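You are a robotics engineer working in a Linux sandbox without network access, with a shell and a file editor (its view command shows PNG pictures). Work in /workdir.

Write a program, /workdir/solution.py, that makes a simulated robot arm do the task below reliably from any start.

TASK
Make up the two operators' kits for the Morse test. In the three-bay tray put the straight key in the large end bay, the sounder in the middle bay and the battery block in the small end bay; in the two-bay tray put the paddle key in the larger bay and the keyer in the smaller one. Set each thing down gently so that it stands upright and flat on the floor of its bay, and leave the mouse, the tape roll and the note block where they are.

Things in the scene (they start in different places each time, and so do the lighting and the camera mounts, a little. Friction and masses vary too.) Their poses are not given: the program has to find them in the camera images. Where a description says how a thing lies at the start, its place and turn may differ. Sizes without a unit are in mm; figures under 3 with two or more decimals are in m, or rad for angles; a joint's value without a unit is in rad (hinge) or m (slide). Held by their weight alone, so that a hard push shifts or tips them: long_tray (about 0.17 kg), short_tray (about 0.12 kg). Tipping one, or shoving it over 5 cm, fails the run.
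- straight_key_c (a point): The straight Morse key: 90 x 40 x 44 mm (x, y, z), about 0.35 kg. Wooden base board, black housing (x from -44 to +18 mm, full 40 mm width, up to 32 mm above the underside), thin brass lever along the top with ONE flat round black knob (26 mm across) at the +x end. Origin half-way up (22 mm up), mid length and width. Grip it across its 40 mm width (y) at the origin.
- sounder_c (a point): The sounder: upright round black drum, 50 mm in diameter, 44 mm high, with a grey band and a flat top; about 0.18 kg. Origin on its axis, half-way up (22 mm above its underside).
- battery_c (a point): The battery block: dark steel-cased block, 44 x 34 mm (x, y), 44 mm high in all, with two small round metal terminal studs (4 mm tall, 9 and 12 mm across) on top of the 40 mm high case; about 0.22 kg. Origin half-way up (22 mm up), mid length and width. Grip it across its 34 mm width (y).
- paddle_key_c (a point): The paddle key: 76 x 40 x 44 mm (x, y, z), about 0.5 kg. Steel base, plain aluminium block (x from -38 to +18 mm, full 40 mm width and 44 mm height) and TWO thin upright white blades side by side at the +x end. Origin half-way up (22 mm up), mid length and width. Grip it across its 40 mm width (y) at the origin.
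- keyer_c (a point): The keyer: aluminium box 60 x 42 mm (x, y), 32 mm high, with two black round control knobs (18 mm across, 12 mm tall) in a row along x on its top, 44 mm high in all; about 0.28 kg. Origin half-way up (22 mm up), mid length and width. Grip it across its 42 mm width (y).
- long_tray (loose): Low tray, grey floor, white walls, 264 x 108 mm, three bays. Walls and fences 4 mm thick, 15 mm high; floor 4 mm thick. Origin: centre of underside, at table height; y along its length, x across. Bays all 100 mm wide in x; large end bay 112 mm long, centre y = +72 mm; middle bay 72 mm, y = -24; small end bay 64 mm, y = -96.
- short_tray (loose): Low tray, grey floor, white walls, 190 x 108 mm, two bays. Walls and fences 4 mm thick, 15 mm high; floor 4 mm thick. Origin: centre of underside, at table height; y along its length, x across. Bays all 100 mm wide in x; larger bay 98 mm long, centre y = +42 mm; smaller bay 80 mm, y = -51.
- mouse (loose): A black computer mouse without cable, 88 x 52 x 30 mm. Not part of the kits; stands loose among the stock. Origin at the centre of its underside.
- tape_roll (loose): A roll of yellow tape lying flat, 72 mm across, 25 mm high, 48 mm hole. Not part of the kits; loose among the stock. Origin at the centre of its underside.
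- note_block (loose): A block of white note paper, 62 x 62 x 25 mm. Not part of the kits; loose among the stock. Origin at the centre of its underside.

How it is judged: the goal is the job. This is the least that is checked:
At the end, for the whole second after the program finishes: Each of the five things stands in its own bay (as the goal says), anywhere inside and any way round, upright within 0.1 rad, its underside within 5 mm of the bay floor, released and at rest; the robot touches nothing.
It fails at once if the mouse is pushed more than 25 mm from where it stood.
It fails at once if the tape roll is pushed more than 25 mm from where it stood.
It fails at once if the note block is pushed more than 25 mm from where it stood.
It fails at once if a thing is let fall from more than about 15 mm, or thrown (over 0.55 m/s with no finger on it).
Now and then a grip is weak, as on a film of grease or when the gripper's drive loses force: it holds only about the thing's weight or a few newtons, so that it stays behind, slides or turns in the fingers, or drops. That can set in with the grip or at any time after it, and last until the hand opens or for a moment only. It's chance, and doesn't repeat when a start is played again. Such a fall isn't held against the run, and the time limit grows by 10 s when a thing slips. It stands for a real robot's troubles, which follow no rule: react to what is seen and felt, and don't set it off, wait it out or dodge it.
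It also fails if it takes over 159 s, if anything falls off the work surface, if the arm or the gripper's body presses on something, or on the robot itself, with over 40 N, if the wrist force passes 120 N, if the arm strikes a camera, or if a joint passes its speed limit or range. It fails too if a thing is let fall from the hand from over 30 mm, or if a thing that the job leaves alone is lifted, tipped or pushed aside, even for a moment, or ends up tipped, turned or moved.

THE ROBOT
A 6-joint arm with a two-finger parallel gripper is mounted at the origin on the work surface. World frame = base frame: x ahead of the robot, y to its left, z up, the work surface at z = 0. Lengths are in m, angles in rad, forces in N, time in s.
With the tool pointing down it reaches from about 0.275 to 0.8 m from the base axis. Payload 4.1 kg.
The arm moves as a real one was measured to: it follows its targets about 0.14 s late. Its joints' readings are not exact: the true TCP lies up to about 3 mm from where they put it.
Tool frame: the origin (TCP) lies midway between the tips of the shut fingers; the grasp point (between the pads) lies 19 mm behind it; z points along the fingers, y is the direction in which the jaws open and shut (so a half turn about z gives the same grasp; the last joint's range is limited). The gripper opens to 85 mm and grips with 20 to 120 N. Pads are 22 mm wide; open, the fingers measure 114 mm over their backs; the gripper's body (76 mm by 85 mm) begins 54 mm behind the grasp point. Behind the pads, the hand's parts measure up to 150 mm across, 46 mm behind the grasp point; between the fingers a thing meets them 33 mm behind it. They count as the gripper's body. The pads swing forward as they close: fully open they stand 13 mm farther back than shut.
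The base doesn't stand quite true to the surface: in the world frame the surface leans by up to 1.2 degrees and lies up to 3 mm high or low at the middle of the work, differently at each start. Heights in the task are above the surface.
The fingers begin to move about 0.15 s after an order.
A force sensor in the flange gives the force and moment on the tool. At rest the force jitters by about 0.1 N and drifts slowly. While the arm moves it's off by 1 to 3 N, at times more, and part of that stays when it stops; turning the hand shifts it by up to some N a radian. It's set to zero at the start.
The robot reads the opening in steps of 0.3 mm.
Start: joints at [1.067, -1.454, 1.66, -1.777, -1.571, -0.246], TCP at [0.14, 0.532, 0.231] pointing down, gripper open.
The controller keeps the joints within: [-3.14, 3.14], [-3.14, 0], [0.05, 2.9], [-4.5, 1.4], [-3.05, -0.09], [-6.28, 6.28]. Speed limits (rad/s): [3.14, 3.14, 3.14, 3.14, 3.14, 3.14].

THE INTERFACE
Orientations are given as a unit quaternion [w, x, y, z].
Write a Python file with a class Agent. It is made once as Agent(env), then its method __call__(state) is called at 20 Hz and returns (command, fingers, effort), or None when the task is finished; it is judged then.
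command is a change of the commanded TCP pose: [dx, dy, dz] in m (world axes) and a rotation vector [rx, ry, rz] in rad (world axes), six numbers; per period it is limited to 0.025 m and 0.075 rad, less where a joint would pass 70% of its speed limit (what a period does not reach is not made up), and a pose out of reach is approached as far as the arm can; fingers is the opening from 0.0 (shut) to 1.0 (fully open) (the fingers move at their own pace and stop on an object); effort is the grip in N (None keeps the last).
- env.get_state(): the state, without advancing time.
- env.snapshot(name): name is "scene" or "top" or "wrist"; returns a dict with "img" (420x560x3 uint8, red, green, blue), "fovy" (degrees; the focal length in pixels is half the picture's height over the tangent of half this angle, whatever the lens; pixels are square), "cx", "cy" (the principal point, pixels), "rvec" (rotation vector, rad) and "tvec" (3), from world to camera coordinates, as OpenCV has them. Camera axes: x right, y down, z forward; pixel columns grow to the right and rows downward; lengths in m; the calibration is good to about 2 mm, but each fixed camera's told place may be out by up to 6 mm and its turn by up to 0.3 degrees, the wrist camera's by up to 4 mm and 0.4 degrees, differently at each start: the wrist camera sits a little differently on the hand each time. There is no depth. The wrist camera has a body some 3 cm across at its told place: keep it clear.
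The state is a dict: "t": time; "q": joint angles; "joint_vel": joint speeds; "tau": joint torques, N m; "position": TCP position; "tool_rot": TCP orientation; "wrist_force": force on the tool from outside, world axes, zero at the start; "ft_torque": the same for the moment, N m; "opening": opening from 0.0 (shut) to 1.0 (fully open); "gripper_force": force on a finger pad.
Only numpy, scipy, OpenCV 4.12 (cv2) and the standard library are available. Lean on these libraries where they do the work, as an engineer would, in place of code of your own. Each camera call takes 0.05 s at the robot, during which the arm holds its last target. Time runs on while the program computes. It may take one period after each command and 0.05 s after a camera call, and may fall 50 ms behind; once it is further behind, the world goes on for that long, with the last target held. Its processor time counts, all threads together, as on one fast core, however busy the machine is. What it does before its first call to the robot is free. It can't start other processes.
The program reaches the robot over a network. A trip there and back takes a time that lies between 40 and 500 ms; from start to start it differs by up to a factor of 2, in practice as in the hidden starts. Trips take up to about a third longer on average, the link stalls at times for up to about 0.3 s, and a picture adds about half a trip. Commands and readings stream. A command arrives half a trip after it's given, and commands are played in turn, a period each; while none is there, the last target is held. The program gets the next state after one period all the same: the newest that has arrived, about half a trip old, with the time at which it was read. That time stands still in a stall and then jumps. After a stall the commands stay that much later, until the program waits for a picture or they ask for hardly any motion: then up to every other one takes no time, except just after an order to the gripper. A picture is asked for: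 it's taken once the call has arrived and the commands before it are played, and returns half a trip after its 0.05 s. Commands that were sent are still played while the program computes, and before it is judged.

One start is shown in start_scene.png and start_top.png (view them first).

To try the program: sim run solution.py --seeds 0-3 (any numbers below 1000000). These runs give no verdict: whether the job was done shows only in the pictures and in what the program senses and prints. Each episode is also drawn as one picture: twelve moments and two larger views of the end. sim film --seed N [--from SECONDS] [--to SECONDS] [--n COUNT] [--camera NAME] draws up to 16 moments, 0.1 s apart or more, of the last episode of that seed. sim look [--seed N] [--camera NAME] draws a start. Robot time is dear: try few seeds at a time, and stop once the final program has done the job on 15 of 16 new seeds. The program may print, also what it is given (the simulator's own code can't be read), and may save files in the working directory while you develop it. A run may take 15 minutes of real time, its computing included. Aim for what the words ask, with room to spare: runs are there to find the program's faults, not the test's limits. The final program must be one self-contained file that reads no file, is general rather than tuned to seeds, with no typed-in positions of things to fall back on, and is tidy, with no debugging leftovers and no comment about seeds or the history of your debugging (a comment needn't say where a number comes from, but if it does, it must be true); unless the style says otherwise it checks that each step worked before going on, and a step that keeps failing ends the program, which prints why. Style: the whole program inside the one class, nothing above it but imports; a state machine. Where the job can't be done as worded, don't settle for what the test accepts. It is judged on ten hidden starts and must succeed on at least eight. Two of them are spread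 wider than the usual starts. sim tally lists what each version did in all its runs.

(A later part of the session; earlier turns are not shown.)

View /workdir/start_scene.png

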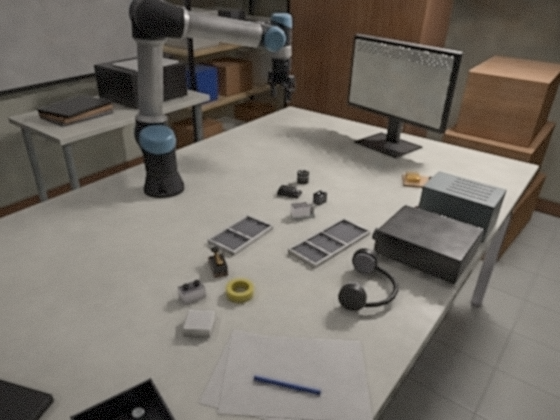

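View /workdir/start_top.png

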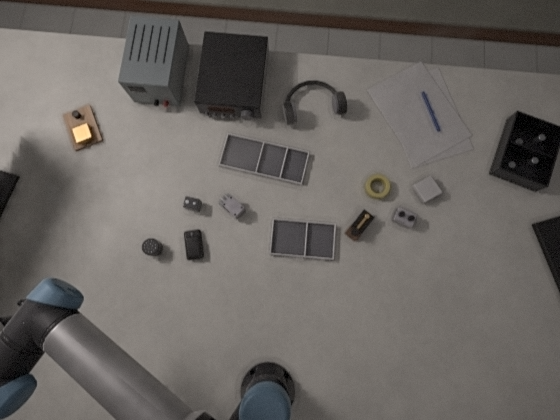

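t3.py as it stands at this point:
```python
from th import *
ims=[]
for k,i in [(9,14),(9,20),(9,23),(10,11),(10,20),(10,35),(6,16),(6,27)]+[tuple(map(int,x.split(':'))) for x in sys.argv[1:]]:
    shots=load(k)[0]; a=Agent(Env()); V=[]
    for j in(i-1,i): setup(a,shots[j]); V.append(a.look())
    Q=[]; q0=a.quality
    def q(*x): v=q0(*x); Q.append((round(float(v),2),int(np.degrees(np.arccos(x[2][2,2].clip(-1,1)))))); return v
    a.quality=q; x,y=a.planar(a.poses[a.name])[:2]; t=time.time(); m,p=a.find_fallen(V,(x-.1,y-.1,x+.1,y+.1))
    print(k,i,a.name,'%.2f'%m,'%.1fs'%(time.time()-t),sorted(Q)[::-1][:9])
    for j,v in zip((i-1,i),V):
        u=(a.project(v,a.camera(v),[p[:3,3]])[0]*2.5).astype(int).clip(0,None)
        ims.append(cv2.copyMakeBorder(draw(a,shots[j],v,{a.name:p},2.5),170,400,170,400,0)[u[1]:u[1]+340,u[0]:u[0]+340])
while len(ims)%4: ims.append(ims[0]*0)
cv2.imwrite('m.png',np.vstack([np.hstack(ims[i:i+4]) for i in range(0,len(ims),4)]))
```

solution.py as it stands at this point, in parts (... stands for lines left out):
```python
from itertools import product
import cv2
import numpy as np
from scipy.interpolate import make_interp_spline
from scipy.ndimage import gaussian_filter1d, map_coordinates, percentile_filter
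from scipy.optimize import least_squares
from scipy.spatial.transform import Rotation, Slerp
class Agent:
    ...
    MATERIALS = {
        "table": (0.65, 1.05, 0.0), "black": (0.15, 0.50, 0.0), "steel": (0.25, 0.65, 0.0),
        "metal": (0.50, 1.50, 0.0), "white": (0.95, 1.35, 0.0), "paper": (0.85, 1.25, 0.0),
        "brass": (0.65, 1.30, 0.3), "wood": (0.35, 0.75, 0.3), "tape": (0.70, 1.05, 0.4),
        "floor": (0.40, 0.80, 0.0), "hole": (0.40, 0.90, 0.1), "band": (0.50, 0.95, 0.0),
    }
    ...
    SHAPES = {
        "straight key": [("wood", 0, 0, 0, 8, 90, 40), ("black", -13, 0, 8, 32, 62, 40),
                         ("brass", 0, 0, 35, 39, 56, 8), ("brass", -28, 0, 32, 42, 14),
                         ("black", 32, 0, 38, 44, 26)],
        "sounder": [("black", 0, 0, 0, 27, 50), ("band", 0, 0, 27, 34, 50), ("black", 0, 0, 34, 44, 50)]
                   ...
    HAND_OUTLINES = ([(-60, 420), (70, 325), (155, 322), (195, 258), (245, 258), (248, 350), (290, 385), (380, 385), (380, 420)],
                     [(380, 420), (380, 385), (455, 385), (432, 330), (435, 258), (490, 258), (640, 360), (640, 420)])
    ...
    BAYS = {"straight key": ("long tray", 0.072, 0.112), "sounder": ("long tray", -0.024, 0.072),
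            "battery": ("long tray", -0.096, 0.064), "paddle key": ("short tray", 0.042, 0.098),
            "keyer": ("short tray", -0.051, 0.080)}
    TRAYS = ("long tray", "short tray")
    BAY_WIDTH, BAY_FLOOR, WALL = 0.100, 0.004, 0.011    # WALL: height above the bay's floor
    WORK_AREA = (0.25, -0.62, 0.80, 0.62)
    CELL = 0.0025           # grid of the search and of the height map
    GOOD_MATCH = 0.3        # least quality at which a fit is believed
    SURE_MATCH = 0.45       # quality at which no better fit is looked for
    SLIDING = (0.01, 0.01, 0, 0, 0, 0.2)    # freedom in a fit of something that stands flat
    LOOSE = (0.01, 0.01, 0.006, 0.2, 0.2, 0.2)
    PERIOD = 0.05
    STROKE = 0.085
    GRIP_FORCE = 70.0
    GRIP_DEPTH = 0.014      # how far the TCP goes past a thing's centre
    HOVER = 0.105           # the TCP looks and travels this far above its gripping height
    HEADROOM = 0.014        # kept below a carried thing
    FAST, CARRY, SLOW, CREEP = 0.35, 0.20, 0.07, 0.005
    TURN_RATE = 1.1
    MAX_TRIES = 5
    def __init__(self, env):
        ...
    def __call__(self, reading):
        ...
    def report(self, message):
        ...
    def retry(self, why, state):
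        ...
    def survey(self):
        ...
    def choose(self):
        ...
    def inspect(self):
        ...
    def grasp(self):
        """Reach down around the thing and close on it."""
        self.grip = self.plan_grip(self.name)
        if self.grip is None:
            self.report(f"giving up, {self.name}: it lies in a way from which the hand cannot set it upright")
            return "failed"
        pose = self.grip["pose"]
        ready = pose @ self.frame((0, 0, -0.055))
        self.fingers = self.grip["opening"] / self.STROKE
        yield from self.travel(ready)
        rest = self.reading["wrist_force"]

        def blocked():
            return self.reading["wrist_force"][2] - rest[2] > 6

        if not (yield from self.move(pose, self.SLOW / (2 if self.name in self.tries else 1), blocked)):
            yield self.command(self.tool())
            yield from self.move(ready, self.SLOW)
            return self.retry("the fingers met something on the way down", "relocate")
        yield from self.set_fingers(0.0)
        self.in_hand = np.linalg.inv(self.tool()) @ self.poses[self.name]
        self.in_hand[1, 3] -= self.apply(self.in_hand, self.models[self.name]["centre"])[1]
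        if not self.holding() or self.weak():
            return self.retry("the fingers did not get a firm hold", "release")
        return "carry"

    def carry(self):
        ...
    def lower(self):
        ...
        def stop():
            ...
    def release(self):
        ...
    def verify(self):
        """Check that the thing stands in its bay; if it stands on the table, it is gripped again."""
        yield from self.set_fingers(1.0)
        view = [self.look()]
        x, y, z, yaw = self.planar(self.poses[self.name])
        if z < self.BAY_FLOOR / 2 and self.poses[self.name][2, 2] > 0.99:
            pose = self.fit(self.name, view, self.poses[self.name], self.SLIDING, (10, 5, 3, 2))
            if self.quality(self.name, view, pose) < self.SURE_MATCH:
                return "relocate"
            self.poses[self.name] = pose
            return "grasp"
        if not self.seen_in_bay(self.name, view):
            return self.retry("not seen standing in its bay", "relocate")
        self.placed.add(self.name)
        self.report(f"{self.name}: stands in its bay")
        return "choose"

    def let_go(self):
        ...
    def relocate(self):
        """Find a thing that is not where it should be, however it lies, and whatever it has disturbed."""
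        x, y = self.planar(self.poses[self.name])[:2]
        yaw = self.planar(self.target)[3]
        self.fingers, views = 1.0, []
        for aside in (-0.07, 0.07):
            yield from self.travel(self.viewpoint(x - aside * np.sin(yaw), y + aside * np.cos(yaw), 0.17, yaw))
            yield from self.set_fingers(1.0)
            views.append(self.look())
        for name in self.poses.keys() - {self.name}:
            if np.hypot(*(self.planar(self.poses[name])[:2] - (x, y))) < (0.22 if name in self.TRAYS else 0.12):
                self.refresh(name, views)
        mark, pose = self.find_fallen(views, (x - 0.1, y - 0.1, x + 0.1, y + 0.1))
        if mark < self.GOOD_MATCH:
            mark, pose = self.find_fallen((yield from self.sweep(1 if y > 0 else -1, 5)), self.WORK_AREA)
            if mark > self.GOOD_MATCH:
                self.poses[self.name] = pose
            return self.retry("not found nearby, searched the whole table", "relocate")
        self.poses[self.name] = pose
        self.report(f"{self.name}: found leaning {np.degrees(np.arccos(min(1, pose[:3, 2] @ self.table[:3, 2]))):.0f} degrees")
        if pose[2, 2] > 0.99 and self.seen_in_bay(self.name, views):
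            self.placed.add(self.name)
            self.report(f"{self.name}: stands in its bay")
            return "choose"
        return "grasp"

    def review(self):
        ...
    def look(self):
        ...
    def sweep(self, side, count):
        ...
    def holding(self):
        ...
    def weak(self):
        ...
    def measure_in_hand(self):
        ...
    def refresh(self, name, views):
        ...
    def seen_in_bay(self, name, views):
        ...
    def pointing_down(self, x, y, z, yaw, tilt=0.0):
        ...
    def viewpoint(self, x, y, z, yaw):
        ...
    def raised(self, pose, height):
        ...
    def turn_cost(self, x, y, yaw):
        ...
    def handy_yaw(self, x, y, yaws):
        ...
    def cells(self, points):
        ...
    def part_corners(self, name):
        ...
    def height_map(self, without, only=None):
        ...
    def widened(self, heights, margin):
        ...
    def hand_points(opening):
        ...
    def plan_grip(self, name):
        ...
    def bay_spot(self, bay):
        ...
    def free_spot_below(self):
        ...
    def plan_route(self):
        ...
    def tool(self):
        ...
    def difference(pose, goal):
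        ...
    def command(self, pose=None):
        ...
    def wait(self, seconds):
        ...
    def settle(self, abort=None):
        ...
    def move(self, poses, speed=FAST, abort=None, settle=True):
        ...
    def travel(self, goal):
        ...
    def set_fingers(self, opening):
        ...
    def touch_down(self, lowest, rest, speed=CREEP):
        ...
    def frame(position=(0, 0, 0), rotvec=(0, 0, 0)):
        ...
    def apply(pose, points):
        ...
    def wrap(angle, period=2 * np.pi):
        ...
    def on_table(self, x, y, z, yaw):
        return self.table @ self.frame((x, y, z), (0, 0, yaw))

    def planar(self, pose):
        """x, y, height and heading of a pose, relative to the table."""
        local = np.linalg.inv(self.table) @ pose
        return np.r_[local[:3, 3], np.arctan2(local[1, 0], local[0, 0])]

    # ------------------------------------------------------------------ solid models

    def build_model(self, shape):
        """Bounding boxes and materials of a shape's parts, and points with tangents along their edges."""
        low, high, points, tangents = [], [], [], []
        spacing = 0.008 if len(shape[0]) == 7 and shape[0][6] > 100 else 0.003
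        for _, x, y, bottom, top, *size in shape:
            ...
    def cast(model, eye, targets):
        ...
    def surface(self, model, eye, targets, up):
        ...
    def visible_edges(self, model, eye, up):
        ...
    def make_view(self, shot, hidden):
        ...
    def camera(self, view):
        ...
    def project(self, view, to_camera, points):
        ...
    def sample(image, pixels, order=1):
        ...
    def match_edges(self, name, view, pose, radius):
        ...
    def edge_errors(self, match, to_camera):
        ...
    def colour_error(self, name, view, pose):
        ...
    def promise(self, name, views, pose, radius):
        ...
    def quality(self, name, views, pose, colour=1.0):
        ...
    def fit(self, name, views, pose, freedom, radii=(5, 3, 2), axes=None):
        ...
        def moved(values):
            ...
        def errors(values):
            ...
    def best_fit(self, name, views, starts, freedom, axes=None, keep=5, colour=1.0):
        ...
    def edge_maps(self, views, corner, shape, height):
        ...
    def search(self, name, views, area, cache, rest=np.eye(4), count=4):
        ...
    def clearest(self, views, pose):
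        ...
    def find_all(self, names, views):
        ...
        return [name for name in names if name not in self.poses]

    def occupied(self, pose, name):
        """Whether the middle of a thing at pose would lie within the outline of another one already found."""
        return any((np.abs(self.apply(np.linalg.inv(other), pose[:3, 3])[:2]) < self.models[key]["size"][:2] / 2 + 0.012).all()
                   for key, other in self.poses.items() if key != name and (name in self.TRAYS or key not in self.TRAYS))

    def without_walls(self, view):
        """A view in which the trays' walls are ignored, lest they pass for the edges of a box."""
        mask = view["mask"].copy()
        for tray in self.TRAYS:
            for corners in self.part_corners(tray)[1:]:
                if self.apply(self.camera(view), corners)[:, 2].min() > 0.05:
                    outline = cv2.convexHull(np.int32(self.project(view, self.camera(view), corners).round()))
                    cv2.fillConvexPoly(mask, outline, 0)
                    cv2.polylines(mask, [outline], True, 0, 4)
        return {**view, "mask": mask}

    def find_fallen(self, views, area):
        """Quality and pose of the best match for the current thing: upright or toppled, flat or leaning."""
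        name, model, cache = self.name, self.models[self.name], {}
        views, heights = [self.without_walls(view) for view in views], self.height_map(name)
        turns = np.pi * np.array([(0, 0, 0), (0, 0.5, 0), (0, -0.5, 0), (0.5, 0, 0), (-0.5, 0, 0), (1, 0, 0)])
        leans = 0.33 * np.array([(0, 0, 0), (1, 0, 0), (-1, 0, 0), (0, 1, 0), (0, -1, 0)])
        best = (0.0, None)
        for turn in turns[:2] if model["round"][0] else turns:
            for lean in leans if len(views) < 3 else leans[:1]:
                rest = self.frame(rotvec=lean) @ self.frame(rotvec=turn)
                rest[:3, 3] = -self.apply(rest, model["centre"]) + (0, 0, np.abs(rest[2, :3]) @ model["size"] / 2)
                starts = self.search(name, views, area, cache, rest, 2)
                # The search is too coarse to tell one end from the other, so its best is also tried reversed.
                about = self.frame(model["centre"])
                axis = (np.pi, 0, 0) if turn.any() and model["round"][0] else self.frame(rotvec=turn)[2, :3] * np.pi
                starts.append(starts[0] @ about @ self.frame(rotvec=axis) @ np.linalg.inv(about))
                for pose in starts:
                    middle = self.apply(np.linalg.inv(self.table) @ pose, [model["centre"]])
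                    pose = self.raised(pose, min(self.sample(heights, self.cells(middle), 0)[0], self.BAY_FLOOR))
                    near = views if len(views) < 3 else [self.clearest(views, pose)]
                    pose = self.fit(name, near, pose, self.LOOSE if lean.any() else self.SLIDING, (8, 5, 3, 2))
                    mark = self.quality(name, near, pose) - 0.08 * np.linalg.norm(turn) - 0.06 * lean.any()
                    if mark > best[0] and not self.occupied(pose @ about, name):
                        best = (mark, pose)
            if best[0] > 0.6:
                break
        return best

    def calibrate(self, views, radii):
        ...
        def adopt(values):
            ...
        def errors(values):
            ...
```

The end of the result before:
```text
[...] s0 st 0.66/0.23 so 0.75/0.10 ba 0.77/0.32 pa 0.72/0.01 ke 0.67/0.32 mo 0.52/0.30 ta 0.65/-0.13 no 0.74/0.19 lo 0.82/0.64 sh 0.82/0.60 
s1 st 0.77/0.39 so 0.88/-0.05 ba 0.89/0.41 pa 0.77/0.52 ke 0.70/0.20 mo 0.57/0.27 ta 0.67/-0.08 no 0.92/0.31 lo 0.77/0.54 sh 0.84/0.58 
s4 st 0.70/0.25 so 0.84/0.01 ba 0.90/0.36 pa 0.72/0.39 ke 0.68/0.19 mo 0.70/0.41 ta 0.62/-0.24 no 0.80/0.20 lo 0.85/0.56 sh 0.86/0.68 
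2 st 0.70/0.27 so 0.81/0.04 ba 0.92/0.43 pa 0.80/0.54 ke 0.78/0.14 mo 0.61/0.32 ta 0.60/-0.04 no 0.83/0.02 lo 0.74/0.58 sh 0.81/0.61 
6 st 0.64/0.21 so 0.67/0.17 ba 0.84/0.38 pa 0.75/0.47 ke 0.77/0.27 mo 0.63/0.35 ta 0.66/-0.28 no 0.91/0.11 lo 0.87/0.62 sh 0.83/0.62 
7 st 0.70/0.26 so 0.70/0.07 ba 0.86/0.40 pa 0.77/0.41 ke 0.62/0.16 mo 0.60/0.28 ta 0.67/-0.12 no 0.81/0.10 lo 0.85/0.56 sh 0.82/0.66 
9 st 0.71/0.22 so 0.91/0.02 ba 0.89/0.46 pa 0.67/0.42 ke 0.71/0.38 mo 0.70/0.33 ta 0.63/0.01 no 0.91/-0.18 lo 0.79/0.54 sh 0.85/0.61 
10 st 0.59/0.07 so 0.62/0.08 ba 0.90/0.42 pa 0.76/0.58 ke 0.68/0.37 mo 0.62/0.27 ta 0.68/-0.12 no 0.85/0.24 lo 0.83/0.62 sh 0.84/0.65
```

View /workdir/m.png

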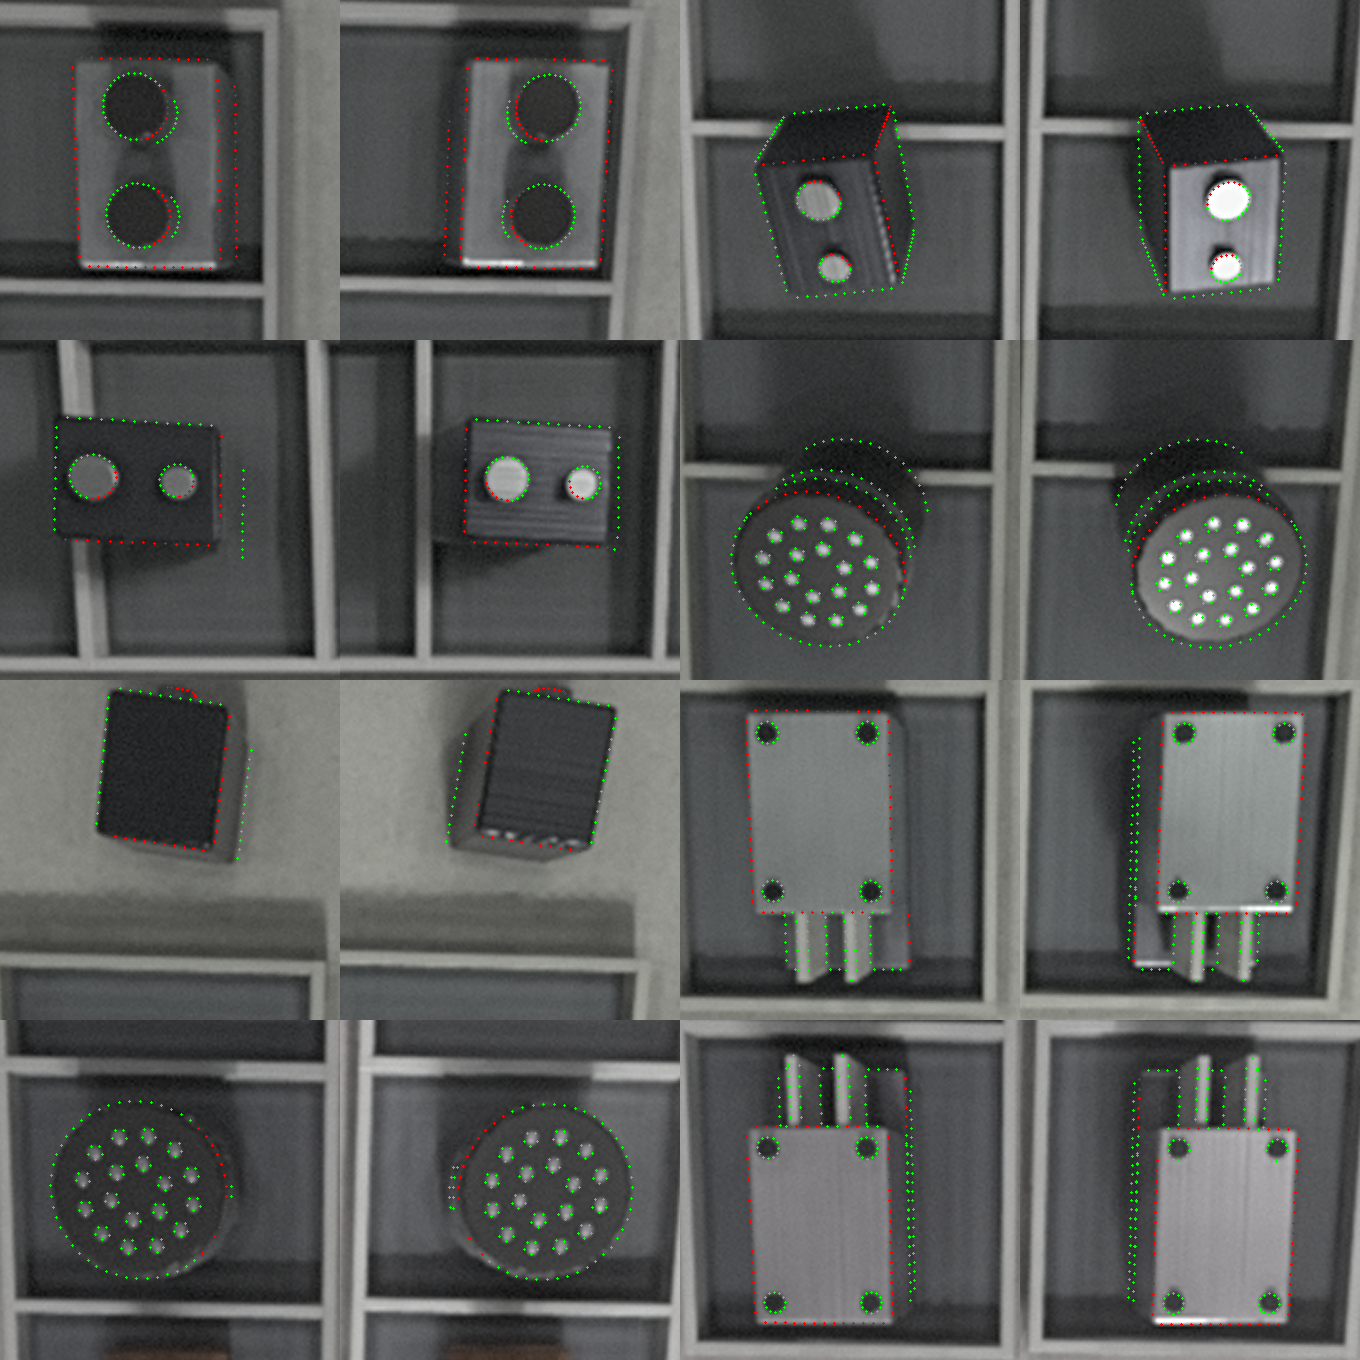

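```bash
cd /workdir; python3 - <<'E'
s=open('solution.py').read()
def rep(a,b,n=1):
    global s
    assert s.count(a)==n,(a,s.count(a)); s=s.replace(a,b)
rep('''                    mark = self.quality(name, near, pose) - 0.08 * np.linalg.norm(turn) - 0.06 * lean.any()
''','''                    # Nothing sinks into its neighbours, and what leans must touch one.
                    gap = self.gap(name, pose)
                    unlikely = np.clip(30 * ((abs(gap) if lean.any() else -gap) - 0.002), 0, 0.2)
                    mark = self.quality(name, near, pose) - unlikely - 0.08 * np.linalg.norm(turn) - 0.04 * lean.any()
''')
rep('''    def without_walls(''','''    def gap(self, name, pose):
        """Distance from a thing's hull at pose to the nearest edge of anything else; negative if they overlap."""
        model = self.models[name]
        points = np.concatenate([self.apply(np.linalg.inv(pose) @ other, self.models[key]["points"])
                                 for key, other in self.poses.items() if key != name]) - model["centre"]
        if model["round"][0]:
            points[:, :2] = np.linalg.norm(points[:, :2], axis=1)[:, None]
        return (np.abs(points) - model["size"] / 2).max(1).min()

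    def without_walls(''')
rep('if best[0] > 0.6:','if best[0] > self.CLEAR_MATCH:')
rep('if pose[2, 2] > 0.99 and self.seen_in_bay(self.name, views):','if lean < 0.05 and mark > self.CLEAR_MATCH and self.seen_in_bay(self.name, views):')
rep('''        self.report(f"{self.name}: found leaning {np.degrees(np.arccos(min(1, pose[:3, 2] @ self.table[:3, 2]))):.0f} degrees")
''','''        lean = self.lean(pose)
        self.report(f"{self.name}: found again, {np.degrees(lean):.0f} degrees from upright")
''')
rep('''        x, y, z, yaw = self.planar(self.poses[self.name])
        if z < self.BAY_FLOOR / 2 and self.poses[self.name][2, 2] > 0.99:''','''        if self.planar(self.poses[self.name])[2] < self.BAY_FLOOR / 2 and self.lean(self.poses[self.name]) < 0.05:''')
rep('''    # ------------------------------------------------------------------ solid models''','''    def lean(self, pose):
        return np.arccos(np.clip(pose[:3, 2] @ self.table[:3, 2], -1, 1))

    # ------------------------------------------------------------------ solid models''')
rep('''    SURE_MATCH = 0.45       # quality at which no better fit is looked for
''','''    SURE_MATCH = 0.45       # least quality at which an unexpected pose is believed
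    CLEAR_MATCH = 0.6       # quality at which no other way of lying is considered
''')
rep('''            return self.retry("the fingers did not get a firm hold", "release")
''','''            return self.retry("the fingers did not get a firm hold", "release" if self.holding() else "let_go")
''')
open('solution.py','w').write(s)
E
python3 t3.py | cut -c1-40; sed -n 1,420p solution.py
```

View /workdir/m.png

```text
9 14 keyer 0.71 0.9s [(0.71, 1), (0.71, 
9 20 battery 0.55 4.1s [(0.59, 17), (0.5
9 23 battery 0.55 3.1s [(0.63, 12), (0.6
10 11 sounder 0.54 3.0s [(0.58, 18), (0.
10 20 battery 0.66 1.1s [(0.82, 86), (0.
10 35 paddle key 0.64 1.1s [(0.75, 1), (
6 16 sounder 0.67 1.8s [(0.67, 0), (0.66
6 27 paddle key 0.71 0.8s [(0.72, 1), (0
from itertools import product

import cv2
import numpy as np
from scipy.interpolate import make_interp_spline
from scipy.ndimage import gaussian_filter1d, map_coordinates, percentile_filter
from scipy.optimize import least_squares
from scipy.spatial.transform import Rotation, Slerp


class Agent:
    """Makes up the two Morse kits.

    Things are found by fitting solid models to the edges in wrist camera pictures.
    Poses are 4x4 matrices in the robot's base frame, with a thing's origin on its underside.
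    """

    # Brightness range of a surface as a share of the table's, and its yellowness.
    MATERIALS = {
        "table": (0.65, 1.05, 0.0), "black": (0.15, 0.50, 0.0), "steel": (0.25, 0.65, 0.0),
        "metal": (0.50, 1.50, 0.0), "white": (0.95, 1.35, 0.0), "paper": (0.85, 1.25, 0.0),
        "brass": (0.65, 1.30, 0.3), "wood": (0.35, 0.75, 0.3), "tape": (0.70, 1.05, 0.4),
        "floor": (0.40, 0.80, 0.0), "hole": (0.40, 0.90, 0.1), "band": (0.50, 0.95, 0.0),
    }
    # Parts in mm: material, centre x, centre y, bottom, top, then a diameter or a length and a width.
    SHAPES = {
        "straight key": [("wood", 0, 0, 0, 8, 90, 40), ("black", -13, 0, 8, 32, 62, 40),
                         ("brass", 0, 0, 35, 39, 56, 8), ("brass", -28, 0, 32, 42, 14),
                         ("black", 32, 0, 38, 44, 26)],
        "sounder": [("black", 0, 0, 0, 27, 50), ("band", 0, 0, 27, 34, 50), ("black", 0, 0, 34, 44, 50)]
                   + [("metal", r * np.cos(a), r * np.sin(a), 44, 44.3, 4)
                      for r, count in ((8, 6), (16, 12)) for a in np.arange(count) * 2 * np.pi / count],
        "battery": [("steel", 0, 0, 0, 40, 44, 34), ("metal", 11, 0, 40, 44, 12), ("metal", -11, 0, 40, 44, 9)],
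        "paddle key": [("steel", 0, 0, 0, 10, 76, 40), ("metal", -10, 0, 10, 44, 56, 40)]
                      + [("white", 28, y, 16, 40, 20, 3) for y in (-7, 7)]
                      + [("black", x, y, 44, 44.3, 6) for x in (-32, 12) for y in (-14, 14)],
        "keyer": [("metal", 0, 0, 0, 32, 60, 42)] + [("black", x, 0, 32, 44, 18) for x in (-15, 15)],
        "mouse": [("black", 0, 0, 0, 18, 88, 52), ("black", -9, 0, 18, 30, 64, 44)],
        "tape roll": [("tape", 0, 0, 0, 25, 72), ("hole", 0, 0, 25, 25.2, 48)],
        "note block": [("paper", 0, 0, 0, 25, 62, 62)],
        "long tray": [("floor", 0, 0, 0, 4, 100, 256)]
                     + [("white", x, 0, 0, 15, 4, 264) for x in (-52, 52)]
                     + [("white", 0, y, 0, 15, 100, 4) for y in (-130, -62, 14, 130)],
        "short tray": [("floor", 0, 0, 0, 4, 100, 182)]
                      + [("white", x, 0, 0, 15, 4, 190) for x in (-52, 52)]
                      + [("white", 0, y, 0, 15, 100, 4) for y in (-93, -9, 93)],
    }
    # Where the two halves of the open hand hide the wrist camera's view, in pixels.
    HAND_OUTLINES = ([(-60, 420), (70, 325), (155, 322), (195, 258), (245, 258), (248, 350), (290, 385), (380, 385), (380, 420)],
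                     [(380, 420), (380, 385), (455, 385), (432, 330), (435, 258), (490, 258), (640, 360), (640, 420)])
    # Tray, centre along it and length of each thing's bay.
    BAYS = {"straight key": ("long tray", 0.072, 0.112), "sounder": ("long tray", -0.024, 0.072),
            "battery": ("long tray", -0.096, 0.064), "paddle key": ("short tray", 0.042, 0.098),
            "keyer": ("short tray", -0.051, 0.080)}
    TRAYS = ("long tray", "short tray")
    BAY_WIDTH, BAY_FLOOR, WALL = 0.100, 0.004, 0.011    # WALL: height above the bay's floor
    WORK_AREA = (0.25, -0.62, 0.80, 0.62)
    CELL = 0.0025           # grid of the search and of the height map
    GOOD_MATCH = 0.3        # least quality at which a fit is believed
    SURE_MATCH = 0.45       # least quality at which an unexpected pose is believed
    CLEAR_MATCH = 0.6       # quality at which no other way of lying is considered
    SLIDING = (0.01, 0.01, 0, 0, 0, 0.2)    # freedom in a fit of something that stands flat
    LOOSE = (0.01, 0.01, 0.006, 0.2, 0.2, 0.2)
    PERIOD = 0.05
    STROKE = 0.085
    GRIP_FORCE = 70.0
    GRIP_DEPTH = 0.014      # how far the TCP goes past a thing's centre
    HOVER = 0.105           # the TCP looks and travels this far above its gripping height
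    HEADROOM = 0.014        # kept below a carried thing
    FAST, CARRY, SLOW, CREEP = 0.35, 0.20, 0.07, 0.005
    TURN_RATE = 1.1
    MAX_TRIES = 5

    def __init__(self, env):
        cv2.setNumThreads(1)
        self.env = env
        self.models = {name: self.build_model(shape) for name, shape in self.SHAPES.items()}
        self.models["drum"] = self.build_model([("black", 0, 0, 0, 44, 50)])
        self.scatter = np.random.default_rng(0).uniform(-0.5, 0.5, (250, 3))
        self.table, self.mount = np.eye(4), np.eye(4)
        self.poses = {}
        self.placed, self.tries = set(), {}
        self.name = self.grip = self.in_hand = self.spot = self.reading = self.target = None
        self.fingers = 1.0
        self.states = {state.__name__: state for state in (
            self.survey, self.choose, self.inspect, self.grasp, self.carry, self.lower, self.release, self.verify,
            self.let_go, self.relocate, self.review)}
        self.state, self.running = "survey", None

    def __call__(self, reading):
        """Runs the state machine. A state yields one command a period and returns the next state's name."""
        self.reading = reading
        if self.target is None:
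            self.target = self.tool()
        while self.state in self.states:
            self.running = self.running or self.states[self.state]()
            try:
                return next(self.running)
            except StopIteration as outcome:
                self.state, self.running = outcome.value, None
        return None

    def report(self, message):
        print(f"{self.reading['t']:5.1f} s: {message}")

    def retry(self, why, state):
        """Go to state for another try, unless this has gone wrong too often."""
        self.tries[self.name] = self.tries.get(self.name, 0) + 1
        about = f"{self.name}: " if self.name else ""
        if self.tries[self.name] > self.MAX_TRIES:
            self.report(f"giving up, {about}{why}")
            return "failed"
        self.report(f"{about}{why}")
        return state

    # ------------------------------------------------------------------ states

    def survey(self):
        """Sweep the wrist camera over the table, calibrate it on the trays, then find everything else."""
        self.table, self.mount, self.poses = np.eye(4), np.eye(4), {}
        again = self.tries.get(None, 0)
        side = -1 if again % 2 else 1
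        views = yield from self.sweep(side, 5 + again)
        if self.find_all(self.TRAYS, views):
            return self.retry("cannot find both trays", "survey")
        x, y = np.mean([self.poses[name][:2, 3] for name in self.TRAYS], axis=0)
        yield from self.move(self.viewpoint(x, y, 0.30, -side * (np.pi / 2 - 0.1)))
        views.append(self.look())
        # The last view faces the other way, which doubles the mount's error, so it joins in second.
        self.calibrate(views[:-1], (12, 6, 3))
        self.calibrate(views, (12, 6, 3))
        missing = self.find_all([name for name in self.SHAPES if name not in self.TRAYS], views)
        if any(name in self.BAYS for name in missing) or (missing and not again):
            return self.retry("cannot find the " + ", ".join(missing), "survey")
        self.calibrate(views, (5, 3))
        if self.calibrate(views, ()) > 0.6:
            return self.retry("the pictures do not agree with each other", "survey")
        return "choose"

    def choose(self):
        """Take next the nearest of the things that have the most room for the fingers."""
        waiting = [name for name in self.BAYS if name not in self.placed]
        if not waiting:
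            return "review"
        grips = {name: self.plan_grip(name) for name in waiting}
        self.name = max(waiting, key=lambda name: min(grips[name]["room"], 0.008) - 0.002 * np.linalg.norm(
            self.poses[name][:3, 3] - self.target[:3, 3]))
        self.grip = grips[self.name]
        yield self.command()
        return "inspect"

    def inspect(self):
        """Measure the thing from close above."""
        yield from self.travel(self.raised(self.grip["pose"], self.HOVER))
        view = [self.look()]
        pose = self.fit(self.name, view, self.poses[self.name], self.SLIDING, (10, 5, 3, 2))
        if self.quality(self.name, view, pose) < self.GOOD_MATCH:
            return self.retry("not seen where expected", "relocate")
        self.poses[self.name] = pose
        return "grasp"

    def grasp(self):
        """Reach down around the thing and close on it."""
        self.grip = self.plan_grip(self.name)
        if self.grip is None:
            self.report(f"giving up, {self.name}: it lies in a way from which the hand cannot set it upright")
            return "failed"
        pose = self.grip["pose"]
        ready = pose @ self.frame((0, 0, -0.055))
        self.fingers = self.grip["opening"] / self.STROKE
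        yield from self.travel(ready)
        rest = self.reading["wrist_force"]

        def blocked():
            return self.reading["wrist_force"][2] - rest[2] > 6

        if not (yield from self.move(pose, self.SLOW / (2 if self.name in self.tries else 1), blocked)):
            yield self.command(self.tool())
            yield from self.move(ready, self.SLOW)
            return self.retry("the fingers met something on the way down", "relocate")
        yield from self.set_fingers(0.0)
        self.in_hand = np.linalg.inv(self.tool()) @ self.poses[self.name]
        self.in_hand[1, 3] -= self.apply(self.in_hand, self.models[self.name]["centre"])[1]
        if not self.holding() or self.weak():
            return self.retry("the fingers did not get a firm hold", "release" if self.holding() else "let_go")
        return "carry"

    def carry(self):
        """Take the thing over its bay, stopping to look at it before it passes over anything."""
        tray, centre, _ = self.BAYS[self.name]
        self.spot = self.bay_spot(self.poses[tray] @ self.frame((0, centre, self.BAY_FLOOR)))
        legs = self.plan_route()
        watchful = not self.weak()
        for leg in legs:
            speed = self.SLOW if leg is legs[0] else 0.7 * self.CARRY if leg is legs[-1] else self.CARRY
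            firm = yield from self.move(leg, speed, lambda: not self.holding() or (watchful and self.weak()))
            if not firm:
                yield from self.settle()
            before = self.in_hand
            if not self.holding() or not self.measure_in_hand():
                return self.retry("slipped from the fingers", "let_go")
            if firm and self.in_hand is before:
                continue
            if np.linalg.norm((self.tool() @ self.in_hand - self.spot)[:2, 3]) < 0.025:
                return self.retry("the grip gave way over its bay", "lower")
            below = self.free_spot_below()
            if below is None:
                return self.retry("the grip gave way, with no room to put it down", "carry")
            self.spot = below
            return self.retry("the grip gave way, putting it down to grip afresh", "lower")
        return "lower"

    def lower(self):
        """Let the thing down, level, until the surface takes its weight."""
        goal = self.spot @ np.linalg.inv(self.in_hand)
        height = max(0.0, self.target[2, 3] - goal[2, 3])
        if np.abs(self.difference(self.target, self.raised(goal, height))).max() > 0.003:
            yield from self.move(self.raised(goal, height), self.SLOW)
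        rest = self.reading["wrist_force"][2]

        def stop():
            return not self.holding() or self.reading["wrist_force"][2] - rest > 4

        if (yield from self.move(self.raised(goal, min(height, 0.005)), self.SLOW / 2.5, stop)):
            hand = self.apply(np.linalg.inv(self.in_hand), self.hand_points(self.grip["width"]))
            felt = yield from self.touch_down(goal[2, 3] - min(0.008, hand[:, 2].min()), rest)
        else:
            felt = self.holding()
            yield self.command(self.tool())
        if not self.holding():
            return self.retry("slipped from the fingers", "let_go")
        if not felt:
            self.report(f"{self.name}: too little force felt at the surface, the picture will have to tell")
        elif self.reading["position"][2] - goal[2, 3] > self.WALL - 0.002:
            # As high as a wall: it has either met one or slid down in the fingers.
            yield from self.move(self.raised(self.target, 0.005), self.SLOW)
            before = self.in_hand
            moved = self.measure_in_hand() and self.in_hand is not before
            return self.retry("touched too soon", "lower" if moved else "let_go")
        self.poses[self.name] = self.spot
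        return "release"

    def release(self):
        """Open the fingers just enough and back off."""
        yield from self.set_fingers(min(1.0, (self.grip["width"] + 0.016) / self.STROKE))
        back = self.target @ self.frame((0, 0, -0.055))
        yield from self.move(back, 2 * self.SLOW, settle=False)
        self.fingers = 1.0
        yield from self.move(self.raised(back, self.HOVER - 0.055))
        return "verify"

    def verify(self):
        """Check that the thing stands in its bay; if it stands on the table, it is gripped again."""
        yield from self.set_fingers(1.0)
        view = [self.look()]
        if self.planar(self.poses[self.name])[2] < self.BAY_FLOOR / 2 and self.lean(self.poses[self.name]) < 0.05:
            pose = self.fit(self.name, view, self.poses[self.name], self.SLIDING, (10, 5, 3, 2))
            if self.quality(self.name, view, pose) < self.SURE_MATCH:
                return "relocate"
            self.poses[self.name] = pose
            return "grasp"
        if not self.seen_in_bay(self.name, view):
            return self.retry("not seen standing in its bay", "relocate")
        self.placed.add(self.name)
        self.report(f"{self.name}: stands in its bay")
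        return "choose"

    def let_go(self):
        """After a slip: if anything still hangs in the fingers, let it down on whatever is below before opening."""
        self.poses[self.name] = self.tool() @ self.in_hand
        yield from self.set_fingers(0.0)
        if self.reading["opening"] > 0.05:
            lowest = self.target[2, 3] - self.planar(self.target)[2] + 0.002
            yield from self.touch_down(lowest, self.reading["wrist_force"][2], 1.6 * self.CREEP)
            yield from self.set_fingers(min(1.0, self.reading["opening"] + 0.2))
        yield from self.move(self.raised(self.target, 0.06), 2 * self.SLOW, settle=False)
        return "relocate"

    def relocate(self):
        """Find a thing that is not where it should be, however it lies, and whatever it has disturbed."""
        x, y = self.planar(self.poses[self.name])[:2]
        yaw = self.planar(self.target)[3]
        self.fingers, views = 1.0, []
        for aside in (-0.07, 0.07):
            yield from self.travel(self.viewpoint(x - aside * np.sin(yaw), y + aside * np.cos(yaw), 0.17, yaw))
            yield from self.set_fingers(1.0)
            views.append(self.look())
        for name in self.poses.keys() - {self.name}:
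            if np.hypot(*(self.planar(self.poses[name])[:2] - (x, y))) < (0.22 if name in self.TRAYS else 0.12):
                self.refresh(name, views)
        mark, pose = self.find_fallen(views, (x - 0.1, y - 0.1, x + 0.1, y + 0.1))
        if mark < self.GOOD_MATCH:
            mark, pose = self.find_fallen((yield from self.sweep(1 if y > 0 else -1, 5)), self.WORK_AREA)
            if mark > self.GOOD_MATCH:
                self.poses[self.name] = pose
            return self.retry("not found nearby, searched the whole table", "relocate")
        self.poses[self.name] = pose
        lean = self.lean(pose)
        self.report(f"{self.name}: found again, {np.degrees(lean):.0f} degrees from upright")
        if lean < 0.05 and mark > self.CLEAR_MATCH and self.seen_in_bay(self.name, views):
            self.placed.add(self.name)
            self.report(f"{self.name}: stands in its bay")
            return "choose"
        return "grasp"

    def review(self):
        """Look over both trays once more."""
        for tray in self.TRAYS:
            x, y, _, yaw = self.planar(self.poses[tray])
            yield from self.travel(self.viewpoint(x, y, 0.22, self.handy_yaw(x, y, [yaw, yaw + np.pi])))
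            view = [self.look()]
            for self.name in (name for name in self.BAYS if self.BAYS[name][0] == tray):
                if not self.seen_in_bay(self.name, view):
                    self.placed.discard(self.name)
                    return self.retry("no longer stands in its bay", "relocate")
        self.report("both kits are complete")
        return "done"

    # ------------------------------------------------------------------ checks

    def look(self):
        inward = (1 - self.reading["opening"]) * np.array([100, 0])
        return self.make_view(self.env.snapshot("wrist"), [self.HAND_OUTLINES[0] + inward, self.HAND_OUTLINES[1] - inward])

    def sweep(self, side, count):
        """Pictures of the whole work area, starting on the left (side 1) or on the right (-1)."""
        views = []
        for y in side * np.linspace(0.40, -0.52, count):
            yield from self.travel(self.pointing_down(0.55 - 0.2 * y * y, y, 0.32, side * np.pi / 2, 0.17))
            views.append(self.look())
        return views

    def holding(self):
        return abs(self.reading["opening"] * self.STROKE - self.grip["width"]) < 0.005

    def weak(self):
        return self.reading["gripper_force"] < self.GRIP_FORCE / 2

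    def measure_in_hand(self):
        """Whether the thing is seen between the pads; in_hand is replaced if it has slid or pitched there."""
        name, view, tool = self.name, [self.look()], self.tool()
        freedom, pads = (0.004, 0.002, 0.003, 0, 0.06, 0.03), self.frame((0, 0, -0.019))
        pose = self.fit(name, view, tool @ self.in_hand, freedom, (8, 4, 3), tool)
        mark = self.quality(name, view, pose, 0.0)
        starts = [tool @ pads @ self.frame((0, 0, slide), (0, pitch, 0)) @ np.linalg.inv(pads) @ self.in_hand
                  for slide in np.arange(-0.008, 0.03, 0.004) for pitch in np.linspace(-0.72, 0.72, 13)]
        other = self.best_fit(name, view, starts, freedom, tool, colour=0.0)
        if other[0] > mark + 0.07:
            mark, pose = other
        seen, centre = np.linalg.inv(tool) @ pose, self.models[name]["centre"]
        slid = np.linalg.norm((self.apply(seen, centre) - self.apply(self.in_hand, centre))[[0, 2]])
        if slid < 0.006 and abs(self.difference(self.in_hand, seen)[4]) < 0.1:
            return mark > self.GOOD_MATCH
        if mark > self.SURE_MATCH:
            self.in_hand = seen
        return mark > self.SURE_MATCH

    def refresh(self, name, views):
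        """Follow something that may have been nudged."""
        pose = self.fit(name, views, self.poses[name], self.SLIDING)
        mark = self.quality(name, views, pose)
        if mark < self.SURE_MATCH:
            x, y, z, _ = self.planar(self.poses[name])
            starts = self.search(name, views, (x - 0.04, y - 0.04, x + 0.04, y + 0.04), {}, self.frame((0, 0, z)))
            mark, pose = max((mark + 0.1, pose), self.best_fit(name, views, starts, self.SLIDING), key=lambda fit: fit[0])
        if mark > self.SURE_MATCH:
            self.poses[name] = pose

    def seen_in_bay(self, name, views):
        """Whether the pictures show the thing upright on the floor of its bay and inside its walls."""
        tray, centre, length = self.BAYS[name]
        self.refresh(tray, views)
        x, y, _, yaw = self.planar(self.poses[name])
        pose = self.fit(name, views, self.on_table(x, y, self.BAY_FLOOR, yaw), self.SLIDING, (10, 5, 3, 2))
        outline = self.apply(np.linalg.inv(self.poses[tray]) @ pose, self.models[name]["points"])[:, :2] - (0, centre)
        if self.quality(name, views, pose) < self.GOOD_MATCH or (np.abs(outline) > (self.BAY_WIDTH / 2, length / 2)).any():
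            return False
        self.poses[name] = pose
        return True

    # ------------------------------------------------------------------ planning

    def pointing_down(self, x, y, z, yaw, tilt=0.0):
        return self.on_table(x, y, z, yaw) @ self.frame(rotvec=(0, -tilt, 0)) @ self.frame(rotvec=(np.pi, 0, 0))

    def viewpoint(self, x, y, z, yaw):
        """The tool pose at height z from which the camera looks straight down on x, y."""
        return self.pointing_down(x - 0.056 * np.cos(yaw) + 0.024 * np.sin(yaw),
                                  y - 0.056 * np.sin(yaw) - 0.024 * np.cos(yaw), z, yaw, 0.17)

    def raised(self, pose, height):
        return self.frame(self.table[:3, 2] * height) @ pose

    def turn_cost(self, x, y, yaw):
        """The turn needed to head the tool to yaw at x, y, and more if that winds up the last joint."""
        here = self.planar(self.target)
        turn = self.wrap(yaw - here[3])
        joint = self.reading["q"][5] + np.arctan2(y, x) - np.arctan2(here[1], here[0]) - turn
        return abs(turn) + 5 * max(0.0, abs(joint) - 3.5)

    def handy_yaw(self, x, y, yaws):
        return min(yaws, key=lambda yaw: self.turn_cost(x, y, yaw))

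    def cells(self, points):
        """Column and row in the height map of points given relative to the table."""
        return (points[..., :2] - self.WORK_AREA[:2]) / self.CELL + 40

    def part_corners(self, name):
        """For each part of something that has been found, the corners of its hull."""
        model, hulls = self.models[name], []
        for low, high, drum in zip(model["low"], model["high"], model["round"]):
            angles = np.arange(16) * np.pi / 8
            ring = np.c_[np.cos(angles), np.sin(angles)] if drum else product((1, -1), repeat=2)
            corners = (low + high) / 2 + (high - low) / 2 * [(x, y, z) for x, y in ring for z in (1, -1)]
            hulls.append(self.apply(self.poses[name], corners))
        return hulls

    def height_map(self, without, only=None):
        """Height above the table of everything known but the named thing."""
        cols, rows = np.int32(self.cells(np.array(self.WORK_AREA[2:]))) + 40
```

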